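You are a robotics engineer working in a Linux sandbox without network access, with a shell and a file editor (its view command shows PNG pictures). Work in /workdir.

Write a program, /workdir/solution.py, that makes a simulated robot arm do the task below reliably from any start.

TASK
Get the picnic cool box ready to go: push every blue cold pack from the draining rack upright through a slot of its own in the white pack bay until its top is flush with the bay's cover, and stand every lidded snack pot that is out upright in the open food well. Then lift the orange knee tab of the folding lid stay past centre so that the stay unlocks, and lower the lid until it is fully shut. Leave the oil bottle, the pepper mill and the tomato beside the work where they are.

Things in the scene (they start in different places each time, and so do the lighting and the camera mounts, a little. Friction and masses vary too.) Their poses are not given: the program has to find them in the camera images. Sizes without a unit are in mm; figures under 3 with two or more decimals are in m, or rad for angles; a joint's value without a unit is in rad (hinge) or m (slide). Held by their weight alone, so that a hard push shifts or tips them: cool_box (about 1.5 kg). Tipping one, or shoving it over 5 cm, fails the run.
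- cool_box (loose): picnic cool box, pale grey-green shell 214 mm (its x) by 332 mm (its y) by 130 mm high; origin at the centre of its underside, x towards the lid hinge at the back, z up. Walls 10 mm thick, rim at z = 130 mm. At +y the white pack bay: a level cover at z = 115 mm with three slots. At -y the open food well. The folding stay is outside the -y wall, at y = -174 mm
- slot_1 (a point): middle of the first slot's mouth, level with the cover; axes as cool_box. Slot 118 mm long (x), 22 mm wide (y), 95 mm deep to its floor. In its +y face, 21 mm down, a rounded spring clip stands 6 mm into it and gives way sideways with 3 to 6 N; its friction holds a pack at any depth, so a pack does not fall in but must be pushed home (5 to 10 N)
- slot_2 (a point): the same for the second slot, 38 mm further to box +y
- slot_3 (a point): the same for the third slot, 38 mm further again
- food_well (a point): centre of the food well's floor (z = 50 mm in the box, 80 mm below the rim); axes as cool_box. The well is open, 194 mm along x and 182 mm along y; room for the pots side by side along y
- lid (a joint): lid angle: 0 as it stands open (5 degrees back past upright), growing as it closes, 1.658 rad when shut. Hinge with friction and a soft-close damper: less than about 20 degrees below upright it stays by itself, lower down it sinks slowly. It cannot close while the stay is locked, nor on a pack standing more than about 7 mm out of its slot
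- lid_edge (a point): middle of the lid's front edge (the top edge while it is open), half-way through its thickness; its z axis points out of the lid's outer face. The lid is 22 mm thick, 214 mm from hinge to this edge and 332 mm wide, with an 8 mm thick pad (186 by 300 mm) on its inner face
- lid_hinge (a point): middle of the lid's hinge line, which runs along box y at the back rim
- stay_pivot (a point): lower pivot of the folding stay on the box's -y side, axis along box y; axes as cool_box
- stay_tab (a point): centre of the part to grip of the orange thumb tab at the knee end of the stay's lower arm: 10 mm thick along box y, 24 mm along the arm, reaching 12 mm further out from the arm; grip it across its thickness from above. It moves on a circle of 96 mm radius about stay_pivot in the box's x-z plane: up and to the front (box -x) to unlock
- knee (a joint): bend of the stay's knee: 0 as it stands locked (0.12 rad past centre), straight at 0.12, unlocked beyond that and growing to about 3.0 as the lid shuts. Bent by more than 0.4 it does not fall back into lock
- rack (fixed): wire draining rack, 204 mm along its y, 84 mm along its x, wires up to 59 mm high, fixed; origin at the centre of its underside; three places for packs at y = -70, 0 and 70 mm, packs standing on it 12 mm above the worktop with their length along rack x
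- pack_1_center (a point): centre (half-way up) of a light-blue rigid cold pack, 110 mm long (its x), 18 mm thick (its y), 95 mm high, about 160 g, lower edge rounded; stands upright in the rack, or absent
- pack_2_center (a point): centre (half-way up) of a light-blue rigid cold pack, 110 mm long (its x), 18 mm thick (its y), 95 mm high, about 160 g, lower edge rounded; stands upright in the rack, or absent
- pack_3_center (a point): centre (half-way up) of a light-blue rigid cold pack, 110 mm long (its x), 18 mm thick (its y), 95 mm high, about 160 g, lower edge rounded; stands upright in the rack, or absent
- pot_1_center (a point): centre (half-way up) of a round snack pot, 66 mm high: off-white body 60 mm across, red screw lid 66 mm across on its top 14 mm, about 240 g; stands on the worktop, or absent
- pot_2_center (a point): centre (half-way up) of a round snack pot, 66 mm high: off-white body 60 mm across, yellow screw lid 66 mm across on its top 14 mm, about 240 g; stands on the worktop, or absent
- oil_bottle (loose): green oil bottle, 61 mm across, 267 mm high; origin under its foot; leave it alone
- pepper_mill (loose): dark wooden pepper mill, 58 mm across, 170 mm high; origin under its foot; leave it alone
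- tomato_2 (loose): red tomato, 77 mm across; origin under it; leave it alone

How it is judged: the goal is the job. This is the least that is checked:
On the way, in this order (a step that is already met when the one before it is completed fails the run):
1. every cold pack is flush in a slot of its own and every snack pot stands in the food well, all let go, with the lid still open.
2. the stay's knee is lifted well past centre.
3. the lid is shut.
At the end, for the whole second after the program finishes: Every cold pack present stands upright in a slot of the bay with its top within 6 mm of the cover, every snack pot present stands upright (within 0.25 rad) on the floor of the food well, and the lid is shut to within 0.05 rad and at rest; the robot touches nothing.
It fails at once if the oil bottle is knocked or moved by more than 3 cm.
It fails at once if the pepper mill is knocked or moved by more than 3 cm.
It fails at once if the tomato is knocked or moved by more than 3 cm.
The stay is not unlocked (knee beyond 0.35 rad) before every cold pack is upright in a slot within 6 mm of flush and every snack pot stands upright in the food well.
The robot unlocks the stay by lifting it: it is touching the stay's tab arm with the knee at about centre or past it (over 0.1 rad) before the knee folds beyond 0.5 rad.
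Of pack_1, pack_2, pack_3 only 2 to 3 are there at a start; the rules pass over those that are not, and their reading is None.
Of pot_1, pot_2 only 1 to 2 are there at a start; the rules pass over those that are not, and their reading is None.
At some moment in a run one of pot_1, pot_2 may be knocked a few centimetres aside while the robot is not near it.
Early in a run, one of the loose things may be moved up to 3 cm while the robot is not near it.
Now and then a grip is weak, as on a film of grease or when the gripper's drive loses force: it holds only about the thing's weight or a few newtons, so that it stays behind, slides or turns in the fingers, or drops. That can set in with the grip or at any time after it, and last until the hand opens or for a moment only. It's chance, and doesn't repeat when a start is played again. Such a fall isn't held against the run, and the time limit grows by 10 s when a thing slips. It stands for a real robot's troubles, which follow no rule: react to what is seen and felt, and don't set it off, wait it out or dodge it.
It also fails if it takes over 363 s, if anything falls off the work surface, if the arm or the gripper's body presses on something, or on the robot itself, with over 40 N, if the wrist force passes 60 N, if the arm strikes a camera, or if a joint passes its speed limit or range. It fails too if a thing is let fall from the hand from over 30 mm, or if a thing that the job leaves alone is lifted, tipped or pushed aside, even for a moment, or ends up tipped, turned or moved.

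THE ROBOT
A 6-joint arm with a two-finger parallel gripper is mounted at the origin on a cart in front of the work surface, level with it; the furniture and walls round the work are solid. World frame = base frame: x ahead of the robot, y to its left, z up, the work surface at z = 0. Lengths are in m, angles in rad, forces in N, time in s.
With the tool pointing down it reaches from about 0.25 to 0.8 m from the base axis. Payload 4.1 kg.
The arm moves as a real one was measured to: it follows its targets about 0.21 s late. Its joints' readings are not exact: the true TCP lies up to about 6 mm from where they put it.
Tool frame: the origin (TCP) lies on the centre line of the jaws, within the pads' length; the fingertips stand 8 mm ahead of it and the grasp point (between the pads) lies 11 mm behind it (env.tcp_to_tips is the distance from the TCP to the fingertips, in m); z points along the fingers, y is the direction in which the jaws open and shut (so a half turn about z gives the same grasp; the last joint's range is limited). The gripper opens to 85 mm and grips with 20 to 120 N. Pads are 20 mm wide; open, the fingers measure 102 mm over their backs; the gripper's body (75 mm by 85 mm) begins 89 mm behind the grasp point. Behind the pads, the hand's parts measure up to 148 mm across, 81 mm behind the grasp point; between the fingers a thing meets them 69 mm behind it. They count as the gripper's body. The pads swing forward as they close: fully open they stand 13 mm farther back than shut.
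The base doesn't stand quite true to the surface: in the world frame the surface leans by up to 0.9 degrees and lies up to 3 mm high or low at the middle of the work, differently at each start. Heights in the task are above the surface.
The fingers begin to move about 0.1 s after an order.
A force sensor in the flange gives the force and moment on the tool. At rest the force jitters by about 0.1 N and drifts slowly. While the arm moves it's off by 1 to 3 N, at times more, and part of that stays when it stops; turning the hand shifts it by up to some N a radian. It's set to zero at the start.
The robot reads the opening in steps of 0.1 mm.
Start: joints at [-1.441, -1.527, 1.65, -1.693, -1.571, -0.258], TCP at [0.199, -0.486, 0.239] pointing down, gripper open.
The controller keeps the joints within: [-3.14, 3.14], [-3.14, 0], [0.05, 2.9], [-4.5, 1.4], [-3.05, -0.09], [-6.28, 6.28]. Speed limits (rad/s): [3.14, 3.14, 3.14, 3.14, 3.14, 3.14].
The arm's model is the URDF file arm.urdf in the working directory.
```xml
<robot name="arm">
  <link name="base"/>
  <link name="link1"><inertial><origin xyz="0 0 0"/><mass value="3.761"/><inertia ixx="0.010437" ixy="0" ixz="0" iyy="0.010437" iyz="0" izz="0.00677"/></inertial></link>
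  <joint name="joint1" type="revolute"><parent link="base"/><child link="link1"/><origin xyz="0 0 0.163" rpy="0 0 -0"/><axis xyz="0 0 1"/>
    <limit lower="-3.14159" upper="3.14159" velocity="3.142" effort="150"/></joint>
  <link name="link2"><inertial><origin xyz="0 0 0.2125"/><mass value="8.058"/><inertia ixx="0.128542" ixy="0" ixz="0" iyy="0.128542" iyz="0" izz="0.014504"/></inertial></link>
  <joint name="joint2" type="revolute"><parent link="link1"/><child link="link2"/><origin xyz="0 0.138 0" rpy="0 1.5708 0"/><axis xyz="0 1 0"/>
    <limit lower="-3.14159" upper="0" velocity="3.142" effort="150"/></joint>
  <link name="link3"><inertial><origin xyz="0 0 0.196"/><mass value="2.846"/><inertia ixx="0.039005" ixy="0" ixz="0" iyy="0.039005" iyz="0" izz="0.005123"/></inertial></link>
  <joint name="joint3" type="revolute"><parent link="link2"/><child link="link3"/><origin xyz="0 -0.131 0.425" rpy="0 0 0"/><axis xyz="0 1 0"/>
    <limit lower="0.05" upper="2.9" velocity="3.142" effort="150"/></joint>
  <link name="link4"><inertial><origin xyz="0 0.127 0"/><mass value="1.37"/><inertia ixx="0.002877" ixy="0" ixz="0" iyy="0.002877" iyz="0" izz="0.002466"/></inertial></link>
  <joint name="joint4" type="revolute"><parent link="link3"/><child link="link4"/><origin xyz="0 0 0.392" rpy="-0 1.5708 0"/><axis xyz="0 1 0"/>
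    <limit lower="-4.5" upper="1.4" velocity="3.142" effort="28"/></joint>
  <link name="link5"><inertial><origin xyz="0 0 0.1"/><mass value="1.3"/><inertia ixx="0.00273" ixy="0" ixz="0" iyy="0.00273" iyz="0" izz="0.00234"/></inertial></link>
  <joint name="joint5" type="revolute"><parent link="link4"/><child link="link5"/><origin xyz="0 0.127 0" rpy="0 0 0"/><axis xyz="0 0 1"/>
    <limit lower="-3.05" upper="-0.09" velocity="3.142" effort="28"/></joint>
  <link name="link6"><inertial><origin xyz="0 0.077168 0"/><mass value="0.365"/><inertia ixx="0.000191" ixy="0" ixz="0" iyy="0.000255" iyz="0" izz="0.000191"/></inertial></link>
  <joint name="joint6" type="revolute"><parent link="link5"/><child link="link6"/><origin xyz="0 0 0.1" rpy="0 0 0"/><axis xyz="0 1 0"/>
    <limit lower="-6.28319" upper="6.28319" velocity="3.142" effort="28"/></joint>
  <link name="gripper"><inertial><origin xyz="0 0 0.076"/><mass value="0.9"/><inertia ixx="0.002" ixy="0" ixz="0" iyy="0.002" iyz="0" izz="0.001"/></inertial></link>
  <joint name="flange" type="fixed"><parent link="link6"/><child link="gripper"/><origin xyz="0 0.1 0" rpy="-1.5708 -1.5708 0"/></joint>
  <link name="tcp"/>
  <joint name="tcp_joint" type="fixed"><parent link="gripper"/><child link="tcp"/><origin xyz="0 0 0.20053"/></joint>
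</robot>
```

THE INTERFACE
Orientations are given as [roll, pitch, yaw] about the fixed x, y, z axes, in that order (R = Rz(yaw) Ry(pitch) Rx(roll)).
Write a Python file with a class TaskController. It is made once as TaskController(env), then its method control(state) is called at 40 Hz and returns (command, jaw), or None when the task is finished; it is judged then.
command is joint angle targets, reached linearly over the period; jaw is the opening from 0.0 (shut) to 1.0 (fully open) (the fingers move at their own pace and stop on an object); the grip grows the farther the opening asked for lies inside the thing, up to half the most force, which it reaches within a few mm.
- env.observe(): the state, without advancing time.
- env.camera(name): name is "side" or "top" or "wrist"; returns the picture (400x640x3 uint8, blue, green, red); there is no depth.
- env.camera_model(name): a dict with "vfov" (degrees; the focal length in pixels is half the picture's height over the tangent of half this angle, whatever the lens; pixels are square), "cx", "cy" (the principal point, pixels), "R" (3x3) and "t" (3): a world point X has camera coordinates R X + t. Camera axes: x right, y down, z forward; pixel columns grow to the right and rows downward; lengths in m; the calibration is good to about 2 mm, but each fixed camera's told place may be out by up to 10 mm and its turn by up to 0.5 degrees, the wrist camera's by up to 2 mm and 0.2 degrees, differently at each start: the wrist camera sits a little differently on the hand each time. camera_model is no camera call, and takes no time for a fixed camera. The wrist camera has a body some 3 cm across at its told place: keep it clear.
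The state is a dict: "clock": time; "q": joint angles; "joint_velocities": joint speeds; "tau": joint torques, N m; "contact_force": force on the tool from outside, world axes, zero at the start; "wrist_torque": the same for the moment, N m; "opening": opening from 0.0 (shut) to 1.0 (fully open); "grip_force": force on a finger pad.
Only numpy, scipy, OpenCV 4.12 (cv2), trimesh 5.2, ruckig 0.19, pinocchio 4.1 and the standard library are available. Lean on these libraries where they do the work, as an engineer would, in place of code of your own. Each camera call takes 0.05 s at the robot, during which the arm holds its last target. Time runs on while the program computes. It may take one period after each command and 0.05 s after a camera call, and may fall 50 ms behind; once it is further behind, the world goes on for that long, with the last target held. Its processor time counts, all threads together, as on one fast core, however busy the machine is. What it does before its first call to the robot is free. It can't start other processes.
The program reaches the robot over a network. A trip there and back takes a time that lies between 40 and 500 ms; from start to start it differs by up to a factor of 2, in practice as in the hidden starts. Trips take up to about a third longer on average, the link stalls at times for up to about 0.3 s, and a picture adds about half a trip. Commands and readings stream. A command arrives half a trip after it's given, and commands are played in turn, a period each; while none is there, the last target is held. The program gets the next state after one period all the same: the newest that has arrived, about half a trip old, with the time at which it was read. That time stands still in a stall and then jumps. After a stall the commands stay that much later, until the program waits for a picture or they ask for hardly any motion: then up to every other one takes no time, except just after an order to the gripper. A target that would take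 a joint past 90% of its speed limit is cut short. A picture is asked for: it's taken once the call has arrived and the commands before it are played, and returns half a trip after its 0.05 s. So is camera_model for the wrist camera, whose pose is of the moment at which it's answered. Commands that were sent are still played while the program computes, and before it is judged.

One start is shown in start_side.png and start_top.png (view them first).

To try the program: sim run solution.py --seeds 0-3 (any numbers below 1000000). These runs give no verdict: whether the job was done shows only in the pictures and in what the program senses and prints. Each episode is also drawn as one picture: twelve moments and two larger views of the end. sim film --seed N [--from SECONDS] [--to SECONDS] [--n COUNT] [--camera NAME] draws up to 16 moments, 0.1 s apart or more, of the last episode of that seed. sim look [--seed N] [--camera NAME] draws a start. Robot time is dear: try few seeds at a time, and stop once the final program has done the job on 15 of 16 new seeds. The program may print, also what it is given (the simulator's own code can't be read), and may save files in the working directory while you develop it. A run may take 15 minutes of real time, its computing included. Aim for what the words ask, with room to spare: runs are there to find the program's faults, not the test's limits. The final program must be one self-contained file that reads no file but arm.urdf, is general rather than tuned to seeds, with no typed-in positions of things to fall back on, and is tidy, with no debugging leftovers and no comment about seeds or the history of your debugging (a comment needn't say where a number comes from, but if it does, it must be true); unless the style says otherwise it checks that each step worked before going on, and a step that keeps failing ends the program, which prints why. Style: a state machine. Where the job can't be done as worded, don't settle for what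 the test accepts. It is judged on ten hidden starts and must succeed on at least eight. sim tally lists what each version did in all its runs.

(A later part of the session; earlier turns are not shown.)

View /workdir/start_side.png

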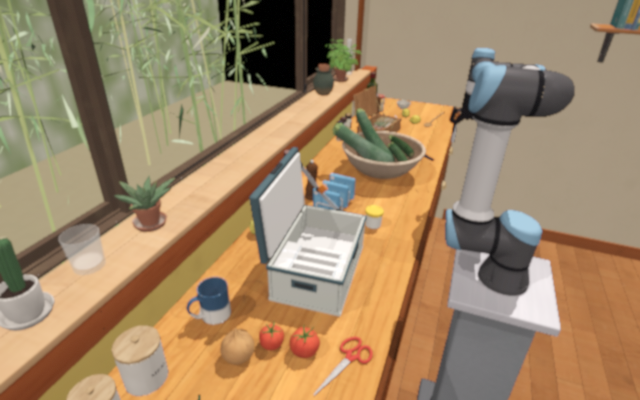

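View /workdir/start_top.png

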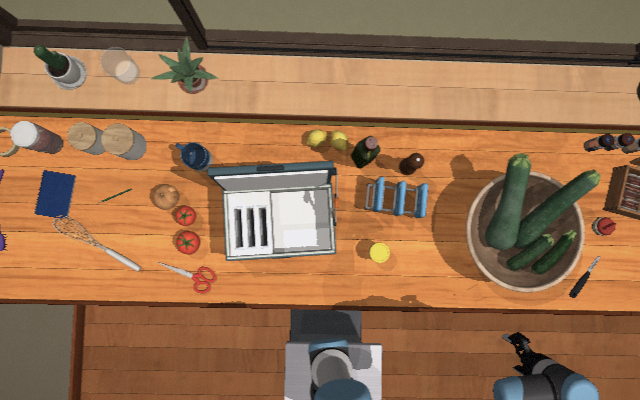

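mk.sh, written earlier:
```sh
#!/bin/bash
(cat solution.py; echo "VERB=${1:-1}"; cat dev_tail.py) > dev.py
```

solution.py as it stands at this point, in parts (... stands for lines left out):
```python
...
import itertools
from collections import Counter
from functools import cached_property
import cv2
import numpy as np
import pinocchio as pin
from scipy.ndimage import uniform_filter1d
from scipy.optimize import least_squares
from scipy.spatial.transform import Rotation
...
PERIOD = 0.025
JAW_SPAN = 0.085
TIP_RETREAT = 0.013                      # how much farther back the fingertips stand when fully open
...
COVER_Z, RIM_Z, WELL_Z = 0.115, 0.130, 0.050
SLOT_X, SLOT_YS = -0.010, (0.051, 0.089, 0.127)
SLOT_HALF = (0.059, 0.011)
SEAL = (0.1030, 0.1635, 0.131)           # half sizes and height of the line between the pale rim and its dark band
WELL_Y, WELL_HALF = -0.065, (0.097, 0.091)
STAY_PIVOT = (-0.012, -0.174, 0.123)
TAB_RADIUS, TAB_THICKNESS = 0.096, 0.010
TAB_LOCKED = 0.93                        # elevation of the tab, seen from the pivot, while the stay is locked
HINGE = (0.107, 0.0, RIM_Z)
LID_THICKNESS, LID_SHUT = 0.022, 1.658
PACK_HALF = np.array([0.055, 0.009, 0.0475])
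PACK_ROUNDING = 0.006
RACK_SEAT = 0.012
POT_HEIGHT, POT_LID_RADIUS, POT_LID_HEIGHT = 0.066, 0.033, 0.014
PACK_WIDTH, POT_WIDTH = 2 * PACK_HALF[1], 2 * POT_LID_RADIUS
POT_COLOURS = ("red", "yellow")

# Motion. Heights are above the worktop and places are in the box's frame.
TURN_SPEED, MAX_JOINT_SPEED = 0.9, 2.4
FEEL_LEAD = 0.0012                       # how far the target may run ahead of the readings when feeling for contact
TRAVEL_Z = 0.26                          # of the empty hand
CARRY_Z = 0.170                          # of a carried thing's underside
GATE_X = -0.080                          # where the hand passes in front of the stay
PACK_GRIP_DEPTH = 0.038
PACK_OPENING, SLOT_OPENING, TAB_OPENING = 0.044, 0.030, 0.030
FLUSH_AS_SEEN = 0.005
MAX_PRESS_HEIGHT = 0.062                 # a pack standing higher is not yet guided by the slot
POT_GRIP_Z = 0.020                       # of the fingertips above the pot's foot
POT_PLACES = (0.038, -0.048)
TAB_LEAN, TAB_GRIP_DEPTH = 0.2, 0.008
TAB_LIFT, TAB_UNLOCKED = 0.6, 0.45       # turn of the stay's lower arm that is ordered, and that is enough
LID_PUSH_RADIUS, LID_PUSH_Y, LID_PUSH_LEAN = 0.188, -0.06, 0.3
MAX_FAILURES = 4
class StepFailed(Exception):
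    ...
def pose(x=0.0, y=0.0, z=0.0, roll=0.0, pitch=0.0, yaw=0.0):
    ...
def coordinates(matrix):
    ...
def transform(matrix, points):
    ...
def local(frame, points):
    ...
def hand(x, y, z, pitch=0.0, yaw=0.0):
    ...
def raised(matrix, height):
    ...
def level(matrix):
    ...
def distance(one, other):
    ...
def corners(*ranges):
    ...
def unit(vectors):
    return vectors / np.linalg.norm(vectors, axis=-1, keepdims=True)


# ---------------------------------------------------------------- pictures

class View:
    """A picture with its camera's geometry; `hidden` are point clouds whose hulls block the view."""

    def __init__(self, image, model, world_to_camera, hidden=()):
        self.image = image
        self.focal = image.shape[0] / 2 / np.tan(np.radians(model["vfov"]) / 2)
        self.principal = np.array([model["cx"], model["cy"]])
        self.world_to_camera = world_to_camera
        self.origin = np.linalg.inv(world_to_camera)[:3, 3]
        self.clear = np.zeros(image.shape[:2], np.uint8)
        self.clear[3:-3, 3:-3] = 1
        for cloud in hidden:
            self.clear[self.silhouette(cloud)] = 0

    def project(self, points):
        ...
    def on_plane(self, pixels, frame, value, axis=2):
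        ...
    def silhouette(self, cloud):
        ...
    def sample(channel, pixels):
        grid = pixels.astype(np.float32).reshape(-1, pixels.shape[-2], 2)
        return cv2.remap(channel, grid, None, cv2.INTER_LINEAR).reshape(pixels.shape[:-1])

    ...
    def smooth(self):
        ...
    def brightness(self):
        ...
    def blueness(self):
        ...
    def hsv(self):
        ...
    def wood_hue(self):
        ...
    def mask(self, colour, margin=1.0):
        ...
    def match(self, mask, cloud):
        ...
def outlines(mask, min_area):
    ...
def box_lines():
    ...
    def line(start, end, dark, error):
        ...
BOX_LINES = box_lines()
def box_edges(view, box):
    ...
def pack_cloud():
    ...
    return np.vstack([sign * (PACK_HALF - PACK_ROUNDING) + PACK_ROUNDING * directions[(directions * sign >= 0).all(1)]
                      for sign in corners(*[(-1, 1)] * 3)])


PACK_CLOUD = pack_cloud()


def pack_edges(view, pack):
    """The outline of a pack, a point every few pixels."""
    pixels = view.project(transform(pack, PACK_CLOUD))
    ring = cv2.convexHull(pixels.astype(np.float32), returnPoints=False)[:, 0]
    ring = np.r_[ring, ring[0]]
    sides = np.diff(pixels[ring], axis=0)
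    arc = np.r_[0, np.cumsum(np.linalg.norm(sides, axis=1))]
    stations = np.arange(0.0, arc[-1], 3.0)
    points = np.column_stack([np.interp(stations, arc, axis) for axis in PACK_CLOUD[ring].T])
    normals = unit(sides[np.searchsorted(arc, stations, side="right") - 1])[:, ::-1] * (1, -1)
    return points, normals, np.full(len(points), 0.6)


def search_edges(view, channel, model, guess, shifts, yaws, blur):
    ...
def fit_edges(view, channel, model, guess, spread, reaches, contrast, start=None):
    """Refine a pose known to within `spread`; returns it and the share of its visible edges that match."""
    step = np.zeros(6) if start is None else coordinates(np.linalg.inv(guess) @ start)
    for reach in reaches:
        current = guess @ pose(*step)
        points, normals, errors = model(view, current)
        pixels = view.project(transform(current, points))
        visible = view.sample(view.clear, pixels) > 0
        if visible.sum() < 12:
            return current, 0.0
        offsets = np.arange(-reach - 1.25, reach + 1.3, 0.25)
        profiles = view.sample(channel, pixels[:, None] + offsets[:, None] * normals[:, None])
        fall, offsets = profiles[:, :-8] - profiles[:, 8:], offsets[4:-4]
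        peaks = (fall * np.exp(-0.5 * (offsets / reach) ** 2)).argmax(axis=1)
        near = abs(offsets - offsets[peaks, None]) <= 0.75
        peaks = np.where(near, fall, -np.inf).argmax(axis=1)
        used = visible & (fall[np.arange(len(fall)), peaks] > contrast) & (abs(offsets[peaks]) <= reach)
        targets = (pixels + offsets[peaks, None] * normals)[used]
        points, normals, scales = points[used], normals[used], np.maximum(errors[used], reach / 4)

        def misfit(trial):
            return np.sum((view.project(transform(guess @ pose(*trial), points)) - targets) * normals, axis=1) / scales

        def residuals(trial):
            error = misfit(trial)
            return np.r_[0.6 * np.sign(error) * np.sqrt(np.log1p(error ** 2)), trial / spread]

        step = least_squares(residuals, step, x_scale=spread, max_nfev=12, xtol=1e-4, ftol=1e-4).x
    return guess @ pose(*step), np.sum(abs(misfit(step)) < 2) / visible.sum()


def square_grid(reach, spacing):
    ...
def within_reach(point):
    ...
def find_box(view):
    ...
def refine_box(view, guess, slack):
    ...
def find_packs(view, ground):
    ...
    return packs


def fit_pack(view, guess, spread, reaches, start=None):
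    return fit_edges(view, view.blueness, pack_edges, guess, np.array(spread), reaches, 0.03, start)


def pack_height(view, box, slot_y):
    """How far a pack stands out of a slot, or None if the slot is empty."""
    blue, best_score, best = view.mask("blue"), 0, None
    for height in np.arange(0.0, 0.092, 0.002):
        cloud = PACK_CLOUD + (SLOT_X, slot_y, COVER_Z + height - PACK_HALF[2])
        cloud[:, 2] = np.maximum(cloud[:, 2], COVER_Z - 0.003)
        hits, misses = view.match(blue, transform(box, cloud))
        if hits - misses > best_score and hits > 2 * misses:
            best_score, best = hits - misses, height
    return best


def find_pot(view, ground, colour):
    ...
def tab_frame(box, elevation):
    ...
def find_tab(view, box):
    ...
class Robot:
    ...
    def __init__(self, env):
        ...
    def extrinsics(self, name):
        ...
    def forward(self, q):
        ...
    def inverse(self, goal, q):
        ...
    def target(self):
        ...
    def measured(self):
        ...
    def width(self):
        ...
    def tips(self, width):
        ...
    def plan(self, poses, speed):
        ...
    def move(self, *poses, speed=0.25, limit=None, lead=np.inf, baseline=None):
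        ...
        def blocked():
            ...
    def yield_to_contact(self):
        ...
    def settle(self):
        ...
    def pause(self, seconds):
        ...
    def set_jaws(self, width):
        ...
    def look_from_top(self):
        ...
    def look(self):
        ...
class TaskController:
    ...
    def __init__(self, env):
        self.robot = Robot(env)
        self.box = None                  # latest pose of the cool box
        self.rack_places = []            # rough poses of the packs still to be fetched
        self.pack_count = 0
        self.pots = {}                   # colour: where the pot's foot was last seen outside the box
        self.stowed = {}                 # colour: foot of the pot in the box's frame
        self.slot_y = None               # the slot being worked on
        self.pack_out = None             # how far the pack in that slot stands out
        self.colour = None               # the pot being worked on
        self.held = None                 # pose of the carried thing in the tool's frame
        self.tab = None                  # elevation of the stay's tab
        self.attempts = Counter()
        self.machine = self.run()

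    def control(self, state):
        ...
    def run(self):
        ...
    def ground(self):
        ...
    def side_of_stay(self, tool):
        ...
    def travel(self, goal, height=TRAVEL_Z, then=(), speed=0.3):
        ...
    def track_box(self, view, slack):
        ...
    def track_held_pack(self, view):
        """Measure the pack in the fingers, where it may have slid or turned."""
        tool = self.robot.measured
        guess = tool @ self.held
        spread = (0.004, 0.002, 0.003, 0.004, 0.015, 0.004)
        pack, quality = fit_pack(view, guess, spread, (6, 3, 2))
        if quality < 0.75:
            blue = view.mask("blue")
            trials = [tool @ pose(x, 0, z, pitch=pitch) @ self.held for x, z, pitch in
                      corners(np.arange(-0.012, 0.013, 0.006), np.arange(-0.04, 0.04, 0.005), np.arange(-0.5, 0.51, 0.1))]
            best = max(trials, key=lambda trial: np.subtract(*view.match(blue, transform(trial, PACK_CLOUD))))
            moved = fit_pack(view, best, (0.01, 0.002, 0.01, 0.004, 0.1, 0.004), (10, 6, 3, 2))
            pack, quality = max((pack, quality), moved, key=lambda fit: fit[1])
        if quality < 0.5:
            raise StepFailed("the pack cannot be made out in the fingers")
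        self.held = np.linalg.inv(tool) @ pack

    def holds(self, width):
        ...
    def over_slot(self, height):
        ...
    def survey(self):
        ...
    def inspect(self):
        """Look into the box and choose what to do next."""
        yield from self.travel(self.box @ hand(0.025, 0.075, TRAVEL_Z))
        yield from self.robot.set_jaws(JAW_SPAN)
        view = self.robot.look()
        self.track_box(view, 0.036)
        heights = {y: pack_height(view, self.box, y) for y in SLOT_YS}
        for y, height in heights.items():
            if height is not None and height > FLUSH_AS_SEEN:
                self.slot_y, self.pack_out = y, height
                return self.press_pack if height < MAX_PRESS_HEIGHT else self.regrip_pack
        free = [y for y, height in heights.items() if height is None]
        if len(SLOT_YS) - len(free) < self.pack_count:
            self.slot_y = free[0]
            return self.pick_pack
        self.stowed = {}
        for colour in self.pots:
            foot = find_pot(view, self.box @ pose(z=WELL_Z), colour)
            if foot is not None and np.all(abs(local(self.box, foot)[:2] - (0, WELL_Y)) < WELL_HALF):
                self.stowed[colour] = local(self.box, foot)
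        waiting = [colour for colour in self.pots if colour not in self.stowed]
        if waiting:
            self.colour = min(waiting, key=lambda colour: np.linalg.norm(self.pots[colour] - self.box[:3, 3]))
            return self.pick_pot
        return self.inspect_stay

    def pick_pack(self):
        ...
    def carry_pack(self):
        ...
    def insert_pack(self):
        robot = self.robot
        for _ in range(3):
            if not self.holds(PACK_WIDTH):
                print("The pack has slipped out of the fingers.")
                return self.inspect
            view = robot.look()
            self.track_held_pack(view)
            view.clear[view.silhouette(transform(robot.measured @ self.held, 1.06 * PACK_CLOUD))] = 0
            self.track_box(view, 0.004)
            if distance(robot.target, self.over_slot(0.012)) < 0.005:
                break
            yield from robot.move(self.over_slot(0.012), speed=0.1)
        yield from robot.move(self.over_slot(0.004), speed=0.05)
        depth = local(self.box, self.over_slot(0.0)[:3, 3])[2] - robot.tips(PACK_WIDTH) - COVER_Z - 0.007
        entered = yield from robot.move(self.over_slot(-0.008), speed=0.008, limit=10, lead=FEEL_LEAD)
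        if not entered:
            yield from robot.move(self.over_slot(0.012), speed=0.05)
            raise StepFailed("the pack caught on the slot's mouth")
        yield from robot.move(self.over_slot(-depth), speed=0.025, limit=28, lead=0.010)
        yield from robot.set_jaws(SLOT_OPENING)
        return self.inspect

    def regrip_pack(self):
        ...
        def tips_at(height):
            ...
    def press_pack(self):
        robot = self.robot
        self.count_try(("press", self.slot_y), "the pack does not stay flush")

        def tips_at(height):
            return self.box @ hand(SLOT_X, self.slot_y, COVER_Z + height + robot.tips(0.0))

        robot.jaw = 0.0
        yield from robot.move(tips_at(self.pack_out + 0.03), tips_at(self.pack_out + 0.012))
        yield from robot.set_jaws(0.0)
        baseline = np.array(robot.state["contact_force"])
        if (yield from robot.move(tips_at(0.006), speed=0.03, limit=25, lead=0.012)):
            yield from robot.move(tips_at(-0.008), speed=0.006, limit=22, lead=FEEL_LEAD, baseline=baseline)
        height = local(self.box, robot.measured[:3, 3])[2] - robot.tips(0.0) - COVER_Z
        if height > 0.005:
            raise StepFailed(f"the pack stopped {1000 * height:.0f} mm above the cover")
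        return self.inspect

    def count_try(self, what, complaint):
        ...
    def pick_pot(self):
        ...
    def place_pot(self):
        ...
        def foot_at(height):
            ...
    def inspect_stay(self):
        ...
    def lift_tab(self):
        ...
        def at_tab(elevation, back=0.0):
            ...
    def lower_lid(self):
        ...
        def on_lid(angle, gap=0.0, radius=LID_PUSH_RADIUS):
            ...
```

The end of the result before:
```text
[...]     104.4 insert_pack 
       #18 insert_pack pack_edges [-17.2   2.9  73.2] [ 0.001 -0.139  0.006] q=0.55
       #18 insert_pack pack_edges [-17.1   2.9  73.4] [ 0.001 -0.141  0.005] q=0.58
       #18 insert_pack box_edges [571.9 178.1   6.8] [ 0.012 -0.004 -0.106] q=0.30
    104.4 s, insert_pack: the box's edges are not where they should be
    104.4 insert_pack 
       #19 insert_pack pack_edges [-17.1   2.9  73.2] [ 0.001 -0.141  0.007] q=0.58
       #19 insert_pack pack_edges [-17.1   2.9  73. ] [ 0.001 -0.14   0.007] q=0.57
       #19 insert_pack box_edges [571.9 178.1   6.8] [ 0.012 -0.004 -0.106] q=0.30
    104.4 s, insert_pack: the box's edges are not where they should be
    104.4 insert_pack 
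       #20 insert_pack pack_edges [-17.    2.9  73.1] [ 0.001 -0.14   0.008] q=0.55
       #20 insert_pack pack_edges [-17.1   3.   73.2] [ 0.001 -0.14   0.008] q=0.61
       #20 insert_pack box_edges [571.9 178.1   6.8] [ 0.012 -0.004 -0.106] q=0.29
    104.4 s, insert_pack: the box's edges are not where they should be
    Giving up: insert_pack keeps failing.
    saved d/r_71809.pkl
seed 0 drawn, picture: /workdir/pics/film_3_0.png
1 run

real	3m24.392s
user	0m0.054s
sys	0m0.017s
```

```bash
cd /workdir; cat > sh.py <<'E'
import sys,pickle
from solution import *
import solution
np.set_printoptions(precision=4,suppress=True,linewidth=200)
def mk(s):
    v=View(s['im'],dict(vfov=np.degrees(2*np.arctan(200/s['focal'])),cx=s['pr'][0],cy=s['pr'][1]),s['W']);v.clear=s['clear'].copy();return v
def draw(s,k,fits=None):
    v=mk(s);o=cv2.resize(s['im'],None,fx=k,fy=k,interpolation=cv2.INTER_CUBIC)
    cs,_=cv2.findContours(cv2.resize(s['clear'],None,fx=k,fy=k),cv2.RETR_LIST,cv2.CHAIN_APPROX_NONE);cv2.drawContours(o,cs,-1,(255,0,255),1)
    for n,T,q in (s['fits'] if fits is None else fits):
        p=getattr(solution,n)(v,T)[0]
        for u in v.project(transform(T,p)): cv2.circle(o,tuple(np.rint((u+.5)*k-.5).astype(int)),0 if k<1.4 else 1,(0,255,0) if n[0]=='b' else (0,0,255),-1)
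    return o
def tile(I,n,name='m.png'):
    while len(I)%n: I.append(I[0]*0)
    cv2.imwrite(name,np.vstack([np.hstack(I[k:k+n]) for k in range(0,len(I),n)]))
if __name__=='__main__':
    S=pickle.load(open(sys.argv[1],'rb'))['shots'];idx=[int(a) for a in sys.argv[2:]] or range(len(S))
    k,n=(2.5,1) if len(idx)==1 else (1.5,2) if len(idx)<=6 else (1,3)
    I=[]
    for i in idx:
        o=draw(S[i],k);cv2.putText(o,f"{i} {S[i]['who']} {S[i]['t']:.0f}",(5,20),0,.7,(0,255,0),2);I.append(o)
    tile(I,n)
E
python sh.py d/r_71809.pkl 2 3 5 6 7 16
cat > lg.py <<'E'
import sys,pickle
from solution import *
np.set_printoptions(precision=2,suppress=True,linewidth=200)
L=pickle.load(open(sys.argv[1],'rb'))['log'];m=pin.buildModelFromUrdf('arm.urdf');d=m.createData()
def fk(q): pin.framesForwardKinematics(m,d,q);return d.oMf[m.getFrameId('tcp')].translation*1e3
a,b,k=float(sys.argv[2]),float(sys.argv[3]),int(sys.argv[4])
for r in L[(L[:,0]>a)&(L[:,0]<b)][::k]: print(f'{r[0]:.2f}',fk(r[7:13]),'lead',fk(r[1:7])-fk(r[7:13]),'F',r[13:16],f'w{r[16]*85:.1f} g{r[17]:.0f}')
E
python lg.py d/r_71809.pkl 37 45.5 6; python lg.py d/r_71809.pkl 12.8 14.5 4
```

View /workdir/m.png

```text
37.03 [566.44 227.6  145.52] lead [-0.    0.16 -8.99] F [  5.07 -14.08   0.14] w0.0 g0
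37.17 [566.47 227.65 141.54] lead [-0.03  0.12 -5.42] F [  4.57 -13.94   1.14] w0.0 g0
37.33 [566.45 227.68 137.91] lead [-0.02  0.08 -1.79] F [  4.78 -14.43   0.86] w0.0 g0
37.47 [566.47 227.69 136.68] lead [-0.03  0.07 -0.55] F [  4.95 -13.94   1.11] w0.0 g0
37.63 [566.48 227.7  136.31] lead [-0.04  0.07 -0.18] F [  5.12 -14.58   1.1 ] w0.0 g0
37.77 [566.48 227.7  136.23] lead [-0.04  0.07 -0.41] F [  4.73 -14.45   1.22] w0.0 g0
37.93 [566.48 227.7  136.2 ] lead [-0.04  0.08 -1.12] F [  4.65 -14.52   1.08] w0.0 g0
38.08 [566.5  227.71 135.85] lead [-0.05  0.07 -0.93] F [  4.47 -14.22   1.31] w0.0 g1
38.23 [566.5  227.71 135.36] lead [-0.05  0.08 -1.03] F [  5.   -14.85   1.16] w0.0 g0
38.38 [566.5  227.71 134.95] lead [-0.05  0.08 -1.07] F [  5.33 -14.76   1.27] w0.0 g1
38.52 [566.5  227.71 134.53] lead [-0.05  0.08 -1.11] F [  5.04 -14.47   1.16] w0.0 g1
38.67 [566.51 227.72 134.1 ] lead [-0.05  0.08 -1.12] F [  4.95 -13.93   0.9 ] w0.0 g1
38.82 [566.51 227.72 133.68] lead [-0.05  0.09 -1.15] F [  5.14 -14.01   0.74] w0.0 g1
38.98 [566.52 227.73 133.19] lead [-0.05  0.08 -0.97] F [  5.37 -13.65   0.94] w0.0 g1
39.13 [566.52 227.73 132.78] lead [-0.05  0.09 -1.  ] F [  4.94 -13.27   0.97] w0.0 g0
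39.28 [566.53 227.74 132.35] lead [-0.06  0.08 -1.03] F [  4.55 -13.7    1.07] w0.0 g1
39.43 [566.53 227.74 131.91] lead [-0.05  0.08 -1.03] F [  4.95 -13.76   1.13] w0.0 g1
39.58 [566.53 227.74 131.48] lead [-0.05  0.09 -1.05] F [  4.62 -13.37   1.06] w0.0 g1
39.73 [566.54 227.74 131.08] lead [-0.06  0.09 -1.1 ] F [  4.94 -13.34   1.13] w0.0 g0
39.88 [566.54 227.75 130.65] lead [-0.06  0.09 -1.12] F [  4.74 -13.11   1.14] w0.0 g0
40.02 [566.54 227.75 130.2 ] lead [-0.05  0.09 -1.12] F [  4.68 -13.27   0.8 ] w0.0 g1
40.17 [566.54 227.76 129.81] lead [-0.05  0.09 -1.03] F [  4.95 -13.12   1.04] w0.0 g1
40.33 [566.55 227.76 129.32] lead [-0.06  0.1  -0.99] F [  4.91 -13.57   0.65] w0.0 g1
40.48 [566.59 227.77 129.02] lead [-0.1   0.09 -1.14] F [  3.33 -13.88   4.6 ] w0.0 g2
40.63 [566.68 227.77 128.93] lead [-0.18  0.09 -1.05] F [  1.65 -14.03   9.01] w0.0 g4
40.78 [566.74 227.78 128.88] lead [-0.24  0.08 -1.16] F [  0.73 -14.5   11.73] w0.0 g6
40.93 [566.77 227.78 128.86] lead [-0.27  0.08 -1.13] F [ -0.02 -14.56  13.26] w0.0 g6
41.08 [566.79 227.78 128.84] lead [-0.3   0.08 -1.12] F [ -0.48 -14.81  14.17] w0.0 g7
41.23 [566.8  227.77 128.84] lead [-0.31  0.09 -1.12] F [ -0.4  -14.77  14.42] w0.0 g7
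41.38 [566.81 227.77 128.84] lead [-0.31  0.08 -1.11] F [ -0.45 -14.89  14.36] w0.0 g7
41.52 [566.8  227.78 128.84] lead [-0.3   0.08 -1.11] F [ -0.43 -14.67  14.38] w0.0 g7
41.68 [566.8  227.77 128.84] lead [-0.31  0.09 -1.11] F [ -0.76 -14.49  14.54] w0.0 g7
41.81 [566.81 227.77 128.84] lead [-0.31  0.08 -1.11] F [ -0.59 -14.65  14.26] w0.0 g7
41.98 [566.8  227.77 128.83] lead [-0.3   0.09 -1.11] F [ -0.39 -14.75  14.37] w0.0 g7
42.13 [566.8  227.77 128.83] lead [-0.3   0.09 -1.11] F [ -0.3  -14.91  14.34] w0.0 g7
42.28 [566.8  227.78 128.84] lead [-0.3   0.08 -1.11] F [ -0.44 -14.66  14.44] w0.0 g7
42.41 [566.8  227.78 128.83] lead [-0.3   0.08 -1.11] F [ -0.36 -14.79  14.34] w0.0 g7
42.58 [566.8  227.78 128.84] lead [-0.3   0.08 -1.11] F [ -0.43 -14.76  14.49] w0.0 g7
42.73 [566.8  227.78 128.85] lead [-0.3   0.08 -1.12] F [ -0.67 -14.66  14.55] w0.0 g7
42.88 [566.81 227.78 128.84] lead [-0.31  0.08 -1.12] F [ -0.35 -15.    14.72] w0.0 g7
43.02 [566.8  227.78 128.84] lead [-0.3   0.08 -1.11] F [ -0.46 -15.12  14.34] w0.0 g7
43.18 [566.8  227.77 128.83] lead [-0.3   0.09 -1.11] F [ -0.63 -14.76  14.39] w0.0 g7
43.33 [566.8  227.78 128.83] lead [-0.3   0.08 -1.11] F [ -0.35 -14.76  14.63] w0.0 g7
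43.48 [566.8  227.78 128.83] lead [-0.3   0.08 -1.11] F [ -0.39 -14.88  14.58] w0.0 g7
43.63 [566.8  227.78 128.83] lead [-0.3   0.08 -1.11] F [ -0.55 -14.93  14.38] w0.0 g7
43.78 [566.81 227.77 128.84] lead [-0.23  0.07 -0.84] F [ -0.82 -14.7   14.5 ] w0.0 g7
43.88 [566.8  227.78 128.83] lead [0.01 0.   0.01] F [ -0.44 -14.97  14.39] w0.0 g7
44.08 [566.8  227.73 128.93] lead [-0.    0.05 -0.09] F [  1.09 -14.41   9.28] w0.0 g5
44.23 [566.8  227.71 129.02] lead [ 0.    0.07 -0.18] F [  2.47 -13.98   5.35] w0.0 g3
44.38 [566.81 227.69 129.04] lead [-0.    0.09 -0.2 ] F [  2.8  -13.86   3.84] w0.0 g2
44.52 [566.8  227.7  129.04] lead [ 0.    0.08 -0.21] F [  2.81 -13.57   3.53] w0.0 g2
44.68 [566.8  227.7  129.05] lead [-0.    0.08  1.96] F [  2.69 -13.66   3.46] w0.0 g2
44.83 [566.79 227.7  129.11] lead [ 0.01  0.08 17.45] F [  3.67 -13.32   1.05] w0.0 g1
44.98 [566.69 227.76 131.89] lead [ 0.11  0.02 50.07] F [  5.35 -13.22  -1.38] w0.0 g0
45.12 [566.75 227.77 146.2 ] lead [ 1.68  0.86 78.35] F [  4.67 -13.87  -1.56] w0.0 g0
45.27 [567.33 227.89 174.52] lead [11.69  6.24 80.93] F [  4.45 -12.73  -0.95] w0.0 g0
45.42 [570.26 229.2  214.6 ] lead [24.78 13.25 51.94] F [  4.41 -13.61  -0.75] w0.0 g0
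12.82 [ 627.74 -186.3    73.13] lead [ 0.02 -0.01 -0.4 ] F [  5.87 -11.52  -0.41] w44.0 g0
12.90 [ 627.76 -186.31   72.92] lead [ 0.    0.   -0.18] F [  5.92 -11.44   0.08] w44.0 g0
13.02 [ 627.76 -186.3    72.79] lead [ 0.   -0.01 -0.06] F [  6.21 -11.7    0.02] w44.0 g0
13.12 [ 627.76 -186.3    72.75] lead [ 0.   -0.01 -0.02] F [  6.07 -11.81  -0.02] w44.0 g0
13.20 [ 627.76 -186.31   72.74] lead [ 0.    0.   -0.01] F [  6.08 -11.67   0.13] w40.5 g0
13.31 [ 627.76 -186.31   72.74] lead [ 0.  0. -0.] F [  6.04 -11.75  -0.03] w24.4 g0
13.42 [ 627.88 -186.34   72.95] lead [-0.12  0.04 -0.22] F [  5.37 -11.     2.51] w15.9 g61
13.52 [ 627.88 -186.3    72.96] lead [-0.12 -0.   -0.23] F [  5.42 -10.93   2.59] w15.9 g61
13.62 [ 627.86 -186.46   72.94] lead [-0.1   0.15 -0.21] F [  5.65 -11.79  -0.36] w16.9 g31
13.71 [ 627.84 -186.36   72.86] lead [-0.08  0.06 -0.13] F [  5.84 -12.37   0.81] w17.0 g27
13.81 [ 627.83 -186.35   72.85] lead [-0.07  0.05 -0.12] F [  5.51 -12.23   0.67] w17.1 g26
13.92 [ 627.83 -186.36   72.85] lead [-0.07  0.05 -0.12] F [  5.63 -12.24   0.62] w17.1 g26
14.01 [ 627.83 -186.35   72.85] lead [-0.07  0.05 -0.06] F [  5.63 -12.19   0.7 ] w17.1 g26
14.11 [ 627.83 -186.36   72.85] lead [-0.07  0.05  2.04] F [  5.74 -12.18   0.74] w17.1 g26
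14.21 [ 627.83 -186.35   72.86] lead [-0.07  0.05 10.06] F [  5.84 -12.34   0.77] w17.1 g26
14.32 [ 627.68 -186.27   73.21] lead [ 0.09 -0.03 25.14] F [  5.41 -11.99  -1.95] w17.1 g26
14.41 [ 627.56 -186.19   75.58] lead [ 0.21 -0.11 42.15] F [  5.96 -12.39  -2.51] w17.1 g26
```

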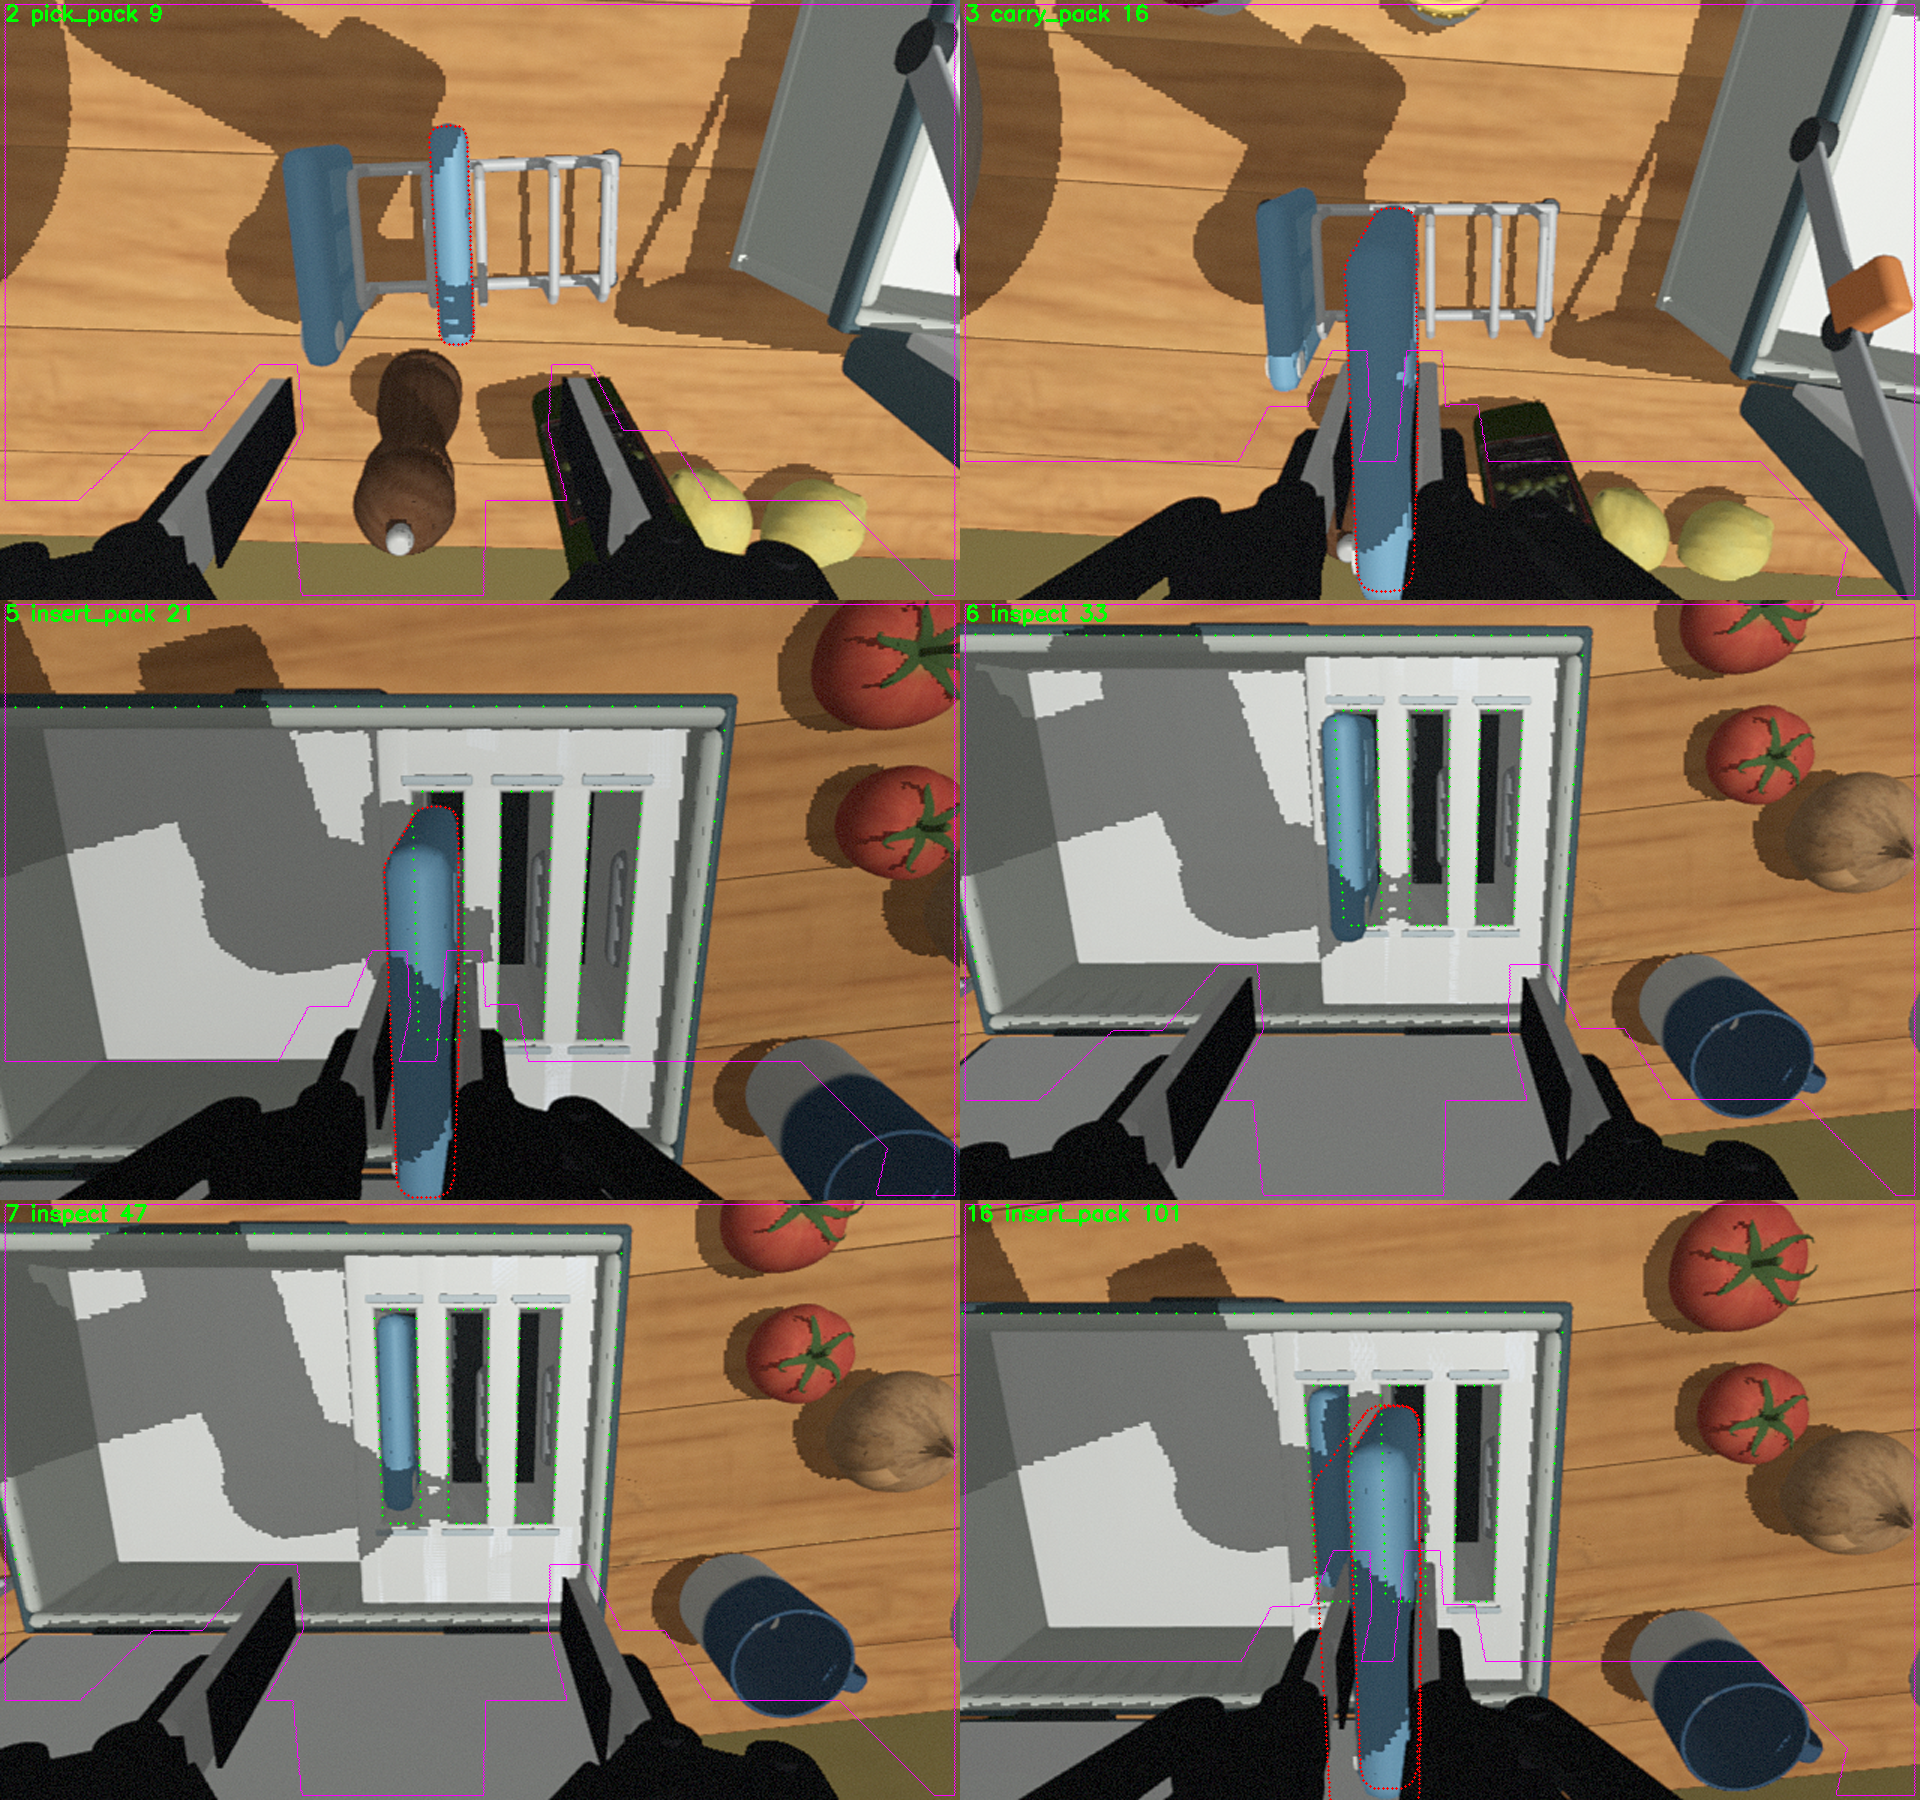

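```bash
cd /workdir; cat > ed.py <<'E'
class Ed:
    def __init__(s,f='solution.py'): s.f=f; s.s=open(f).read()
    def r(s,a,b):
        assert s.s.count(a)==1,(s.s.count(a),a); s.s=s.s.replace(a,b)
    def between(s,a,b,new):
        i=s.s.index(a); j=s.s.index(b,i) if b else len(s.s); s.s=s.s[:i]+new+s.s[j:]
    def w(s): open(s.f,'w').write(s.s)
E
python - <<'E'
from ed import Ed
e=Ed()
e.r('''        self.clear = np.zeros(image.shape[:2], np.uint8)
        self.clear[3:-3, 3:-3] = 1
        for cloud in hidden:
            self.clear[self.silhouette(cloud)] = 0
''','''        self.hidden = list(hidden)
        self.hide(hidden)

    def hide(self, clouds):
        """Leave out of all measurements what lies within the silhouettes of these point clouds."""
        self.clear = np.zeros(self.image.shape[:2], np.uint8)
        self.clear[3:-3, 3:-3] = 1
        for cloud in clouds:
            self.clear[self.silhouette(cloud)] = 0
''')
e.r("self.hidden = list(hidden)\n        self.hide(hidden)","self.fingers = list(fingers)\n        self.hide(fingers)")
e.r("world_to_camera, hidden=()):","world_to_camera, fingers=()):")
e.r("`hidden` are point clouds whose hulls block the view.","`fingers` are point clouds that enclose the hand's parts.")
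e.r("reshape(pixels.shape[:-1])","reshape(pixels.shape[:-1] + channel.shape[2:])")
e.between("        profiles = view.sample(channel","        targets =",'''        across = pixels[:, None] + offsets[:, None] * normals[:, None]
        profiles, colours, offsets = view.sample(channel, across), view.sample(view.smooth, across), offsets[4:-4]
        fall = profiles[:, :-8] - profiles[:, 8:]
        peaks = (fall * np.exp(-0.5 * (offsets / reach) ** 2)).argmax(axis=1)
        strong = fall[np.arange(len(fall)), peaks] > contrast
        # The channel picks the edge; the full colour change places it without bias.
        change = np.linalg.norm(colours[:, :-8] - colours[:, 8:], axis=2)
        peaks = np.where(abs(offsets - offsets[peaks, None]) <= 1.25, change, -1).argmax(axis=1)
        used = visible & strong & (abs(offsets[peaks]) <= reach)
''')
e.r("FEEL_LEAD = 0.0012 ","FEEL_LEAD = 0.002  ")
e.r("FLUSH_AS_SEEN = 0.005\n","FLUSH_AS_FELT, FLUSH_AS_SEEN = 0.004, 0.016\n")
e.between("        tool = self.robot.measured\n        guess = tool @ self.held","    def holds",'''        tool = self.robot.measured
        view.hide([transform(self.box @ pose(SLOT_X, y, COVER_Z - PACK_HALF[2]), 1.05 * PACK_CLOUD[PACK_CLOUD[:, 2] > 0])
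                   for y in self.flush])
        pack, quality = find_held_pack(view, tool, self.held)
        if quality < 0.5:
            raise StepFailed("the pack cannot be made out in the fingers")
        self.held = np.linalg.inv(tool) @ pack
        view.hide([*view.fingers, transform(pack, PACK_CLOUD * (1.02, 1.15, 1.02))])

''')
e.r('''def pack_height(''','''def find_held_pack(view, tool, held):
    """The pack between the fingers, which may have slid or turned since it was at `held` in the tool."""
    blue = view.mask("blue")

    def overlap(pack):
        return np.subtract(*view.match(blue, transform(pack, PACK_CLOUD)))

    near = fit_pack(view, tool @ held, (0.004, 0.002, 0.004, 0.004, 0.02, 0.004), (6, 3, 2))
    if near[1] > 0.7:
        return near
    slips = corners(np.arange(-0.016, 0.017, 0.008), np.arange(-0.036, 0.04, 0.006), np.arange(-0.5, 0.51, 0.125))
    best = max((tool @ pose(x, 0, z, pitch=pitch) @ held for x, z, pitch in slips), key=overlap)
    far = fit_pack(view, best, (0.01, 0.002, 0.01, 0.004, 0.1, 0.004), (12, 8, 4, 2))
    return max(near, far, key=lambda fit: fit[1] * overlap(fit[0]))


def pack_height(''')
e.r('''            view.clear[view.silhouette(transform(robot.measured @ self.held, 1.06 * PACK_CLOUD))] = 0
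''','')
e.r("        self.pack_count = 0\n","        self.pack_count = 0\n        self.flush = set()               # slots whose pack has been felt to be home\n")
e.r("if height is not None and height > FLUSH_AS_SEEN:","if height is not None and (height > FLUSH_AS_SEEN or y not in self.flush):")
e.r('''        if len(SLOT_YS) - len(free) < self.pack_count:
            self.slot_y = free[0]
''','''        missing = self.pack_count - len(SLOT_YS) + len(free)
        if missing > 0:
            # Filling towards -y keeps the packs already in from lying behind the held one in the picture.
            self.slot_y = free[missing - 1]
''')
e.r("speed=0.006, limit=22, lead=FEEL_LEAD","speed=0.008, limit=18, lead=FEEL_LEAD")
e.r('''        if height > 0.005:
            raise StepFailed(f"the pack stopped {1000 * height:.0f} mm above the cover")
''','''        if height > FLUSH_AS_FELT:
            raise StepFailed(f"the pack stopped {1000 * height:.0f} mm above the cover")
        self.flush.add(self.slot_y)
''')
e.w()
E
cat > t4.py <<'E'
from sh import *
S=pickle.load(open('d/r_71809.pkl','rb'))['shots']
held=np.linalg.inv(hand(0,0,.0077+.0475-.038));I=[]
for i in (3,4,5,15):
    s=S[i];v=mk(s);v.hide([]);T,q=find_held_pack(v,s['tool'],held);print(i,coordinates(np.linalg.inv(s['tool']@hand(0,0,0))@T),q);I.append(draw(s,1.5,[('pack_edges',T,q)]))
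for i in (2,14):
    s=S[i];v=mk(s);print(coordinates(fit_pack(v,s['fits'][0][1]@pose(z=.008),(0.015, 0.01, 0.004, 0.03, 0.01, 0.08), (12, 8, 4, 2))[0]))
for i in (1,4,5,7,16):
    s=S[i];v=mk(s);print(coordinates(refine_box(v,s['fits'][-1][1],.004)[0]))
E
python t4.py; ./mk.sh; time sim run dev.py --seeds 0
```

```text
3 [ 0.0011  0.0002 -0.0177  0.003   0.01   -0.0031] 0.8263157894736842
4 [ 0.0013  0.0003 -0.0171  0.0024  0.0082 -0.0009] 0.7936507936507936
5 [ 0.0014  0.0001 -0.0181  0.0019  0.011  -0.0011] 0.7883597883597884
15 [ 0.0009  0.0008 -0.0176  0.0049  0.005   0.0023] 0.6825396825396826
[ 0.627  -0.1863  0.0583 -0.0164  0.0009  0.0738]
[ 0.6401 -0.2561  0.059  -0.0233  0.0004  0.078 ]
[ 0.5713  0.1763  0.0073  0.011  -0.0002 -0.1035]
[ 0.5714  0.1769  0.007   0.0118 -0.0059 -0.1053]
[ 0.5716  0.178   0.0058  0.0189 -0.0081 -0.1051]
[ 0.5722  0.1776  0.0069  0.0134 -0.0069 -0.1056]
[ 0.572   0.1786  0.0061  0.0157 -0.0036 -0.1057]
seed 0: ran (136.56 s, 1.73 s of it while the program computed)
  peaks (forces smoothed over 0.04 s; joint_speed as a share of its limit): {'wrist_N': 22.34, 'joint_speed': 0.46}
  printed:
    0.1 survey 
       #0 survey box_edges [571.2 179.8   1.3] [ 0.     0.    -0.124] q=1.00
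        find_pot red [ 0.4532 -0.3101  0.0013]
        find_pot yellow [ 0.4515 -0.1676  0.0013]
    0.3 inspect 
        move 0.3-5.5 lim None ok=True peak [  4.5 -15.2  -0.4] at box [ 25.   74.9 260. ] w=84.9
       #1 inspect box_edges [571.2 176.1   7.5] [ 0.009  0.001 -0.104] q=0.97
    5.5 pick_pack 
       #2 pick_pack pack_edges [ 627.  -186.5   58.9] [-0.021 -0.002  0.073] q=0.96
        move 11.0-12.7 lim 12 ok=True peak [-0.2 -1.  -0.8] at box [  92.7 -353.6   71.9] w=44.0
    13.4 carry_pack 
       #3 carry_pack pack_edges [  1.6   0.7 -18.5] [0.002 0.002 0.003] q=0.67
       #3 carry_pack pack_edges [  1.9   0.4 -20.8] [0.005 0.009 0.001] q=0.67
    18.8 insert_pack 
       #4 insert_pack pack_edges [  1.9   0.5 -20.6] [0.005 0.007 0.002] q=0.68
       #4 insert_pack pack_edges [  1.8   0.6 -20. ] [0.005 0.002 0.003] q=0.64
       #4 insert_pack box_edges [571.2 176.7   8. ] [ 0.009  0.    -0.106] q=0.99
       #5 insert_pack pack_edges [  2.2   0.4 -21.2] [0.006 0.012 0.003] q=0.70
       #5 insert_pack pack_edges [  2.4   0.2 -23.2] [0.007 0.013 0.003] q=0.67
       #5 insert_pack box_edges [570.9 176.7   8. ] [ 0.007  0.001 -0.106] q=0.98
        move 22.0-25.0 lim 10 ok=True peak [ 0.3 -1.2 -0.1] at box [-12.5  88.7 175.6] w=15.7
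        move 25.0-28.9 lim 28 ok=True peak [-0.5 -5.   3.1] at box [-12.3  88.3 129.7] w=15.7
    29.2 inspect 
       #6 inspect box_edges [571.3 177.9   7.2] [ 0.011  0.    -0.107] q=0.86
    31.7 press_pack (0.089, np.float64(0.022))
        move 33.8-35.5 lim 25 ok=True peak [0.5 0.9 1.8] at box [ -9.7  89.  129.4] w=-0.0
        move 35.5-38.7 lim 18 ok=False peak [-6.8 -3.1 18.5] at box [ -9.4  88.9 121.2] w=0.0
    38.7 inspect 
       #7 inspect box_edges [571.3 177.9   7.2] [ 0.011  0.    -0.107] q=0.98
    41.3 pick_pack 
       #8 pick_pack pack_edges [ 640.4 -255.3   58.3] [ 0.001 -0.005  0.08 ] q=0.95
        move 46.9-48.6 lim 12 ok=True peak [ 0.5  1.5 -0.5] at box [ 114.7 -422.6   73.3] w=44.0
    49.3 carry_pack 
       #9 carry_pack pack_edges [  1.    1.  -16.3] [0.001 0.001 0.001] q=0.65
       #9 carry_pack pack_edges [  1.    1.  -16.2] [0.001 0.005 0.001] q=0.68
    54.7 insert_pack 
       #10 insert_pack pack_edges [  1.    0.9 -16.2] [0.001 0.005 0.001] q=0.66
       #10 insert_pack pack_edges [  1.1   0.9 -16.2] [0.001 0.008 0.001] q=0.65
       #10 insert_pack box_edges [571.  178.4   7. ] [ 0.011 -0.002 -0.108] q=0.98
       #11 insert_pack pack_edges [  1.1   0.9 -16.2] [0.    0.008 0.002] q=0.68
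       #11 insert_pack pack_edges [  1.1   0.9 -16.2] [0.    0.009 0.002] q=0.68
       #11 insert_pack box_edges [571.1 179.1   6.2] [ 0.015 -0.004 -0.106] q=0.99
        move 58.0-60.5 lim 10 ok=True peak [ 0.   1.3 -0.7] at box [-11.3  50.1 170.6] w=15.7
        move 60.5-64.1 lim 28 ok=True peak [-0.2 -4.6  3. ] at box [-11.2  49.5 129.6] w=15.7
    64.4 inspect 
       #12 inspect box_edges [572.1 179.6   6.8] [ 0.014 -0.005 -0.109] q=0.86
    66.9 press_pack (0.051, np.float64(0.052000000000000005))
        move 68.7-71.4 lim 25 ok=True peak [1.1 0.2 1.8] at box [-10.   50.9 129.2] w=0.0
        move 71.4-74.2 lim 18 ok=False peak [-8.  -2.2 21. ] at box [ -9.6  50.8 121.6] w=0.0
    74.2 inspect 
       #13 inspect box_edges [572.1 179.6   6.8] [ 0.014 -0.005 -0.109] q=0.97
        find_pot red None
        find_pot yellow None
    77.0 pick_pot 
        find_pot yellow [ 0.45   -0.1729  0.0068]
        move 82.3-84.5 lim 12 ok=True peak [ 0.   0.3 -1.2] at box [ -82.9 -363.3   26.8] w=84.9
    85.3 place_pot 
        move 85.3-89.2 lim None ok=True peak [  0.7  -0.4 -15.3] at box [ 37.8 -65.  190.9] w=63.1
        move 91.8-94.6 lim 6 ok=False peak [-5.  -0.2 17.6] at box [ 38.1 -65.   75.6] w=63.1
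    95.0 inspect 
       #19 inspect box_edges [572.1 179.6   6.8] [ 0.014 -0.005 -0.109] q=0.98
        find_pot red None
        find_pot yellow [0.6055 0.1107 0.0561]
    97.2 pick_pot 
        find_pot red [ 0.3851 -0.307   0.0068]
        move 103.1-105.3 lim 12 ok=True peak [ 1.4 -0.4  0.7] at box [-132.8 -503.6   29. ] w=84.9
    106.0 place_pot 
        move 106.0-110.2 lim None ok=True peak [  0.7  -1.4 -15.2] at box [-48.2 -65.1 190.9] w=63.1
        move 112.8-115.2 lim 6 ok=False peak [-5.4  0.4 21. ] at box [-47.9 -65.   77. ] w=63.1
    115.6 inspect 
       #25 inspect box_edges [572.1 179.6   6.8] [ 0.014 -0.005 -0.109] q=0.98
        find_pot red [0.5186 0.1187 0.0556]
        find_pot yellow [0.6055 0.1108 0.0561]
    118.1 inspect_stay 
       #26 inspect_stay box_edges [565.9 173.6   6. ] [ 0.016 -0.006 -0.111] q=0.95
        find_tab  None
    121.3 s, inspect_stay: the orange tab cannot be seen
    121.3 inspect_stay 
       #27 inspect_stay box_edges [566.1 173.8   6. ] [ 0.016 -0.007 -0.11 ] q=0.94
        find_tab  1.0124999999999997
    122.6 lift_tab 
        move 124.6-126.5 lim 12 ok=True peak [1.4 0.9 0.3] at box [  38.8 -174.   204.5] w=30.1
    129.5 s, lift_tab: the tab did not come along
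    129.5 inspect_stay 
       #30 inspect_stay box_edges [565.8 169.6   5.2] [ 0.017 -0.006 -0.112] q=0.94
        find_tab  None
    132.6 s, inspect_stay: the orange tab cannot be seen
    132.6 inspect_stay 
       #31 inspect_stay box_edges [566.1 169.7   5.2] [ 0.017 -0.007 -0.115] q=0.94
        find_tab  None
    133.8 s, inspect_stay: the orange tab cannot be seen
    133.8 inspect_stay 
       #32 inspect_stay box_edges [566.1 169.6   5.2] [ 0.017 -0.007 -0.113] q=0.94
        find_tab  None
    134.9 s, inspect_stay: the orange tab cannot be seen
    Giving up: inspect_stay keeps failing.
    saved d/r_71809.pkl
seed 0 drawn, picture: /workdir/pics/film_4_0.png
1 run

real	4m4.391s
user	0m0.042s
sys	0m0.000s
```

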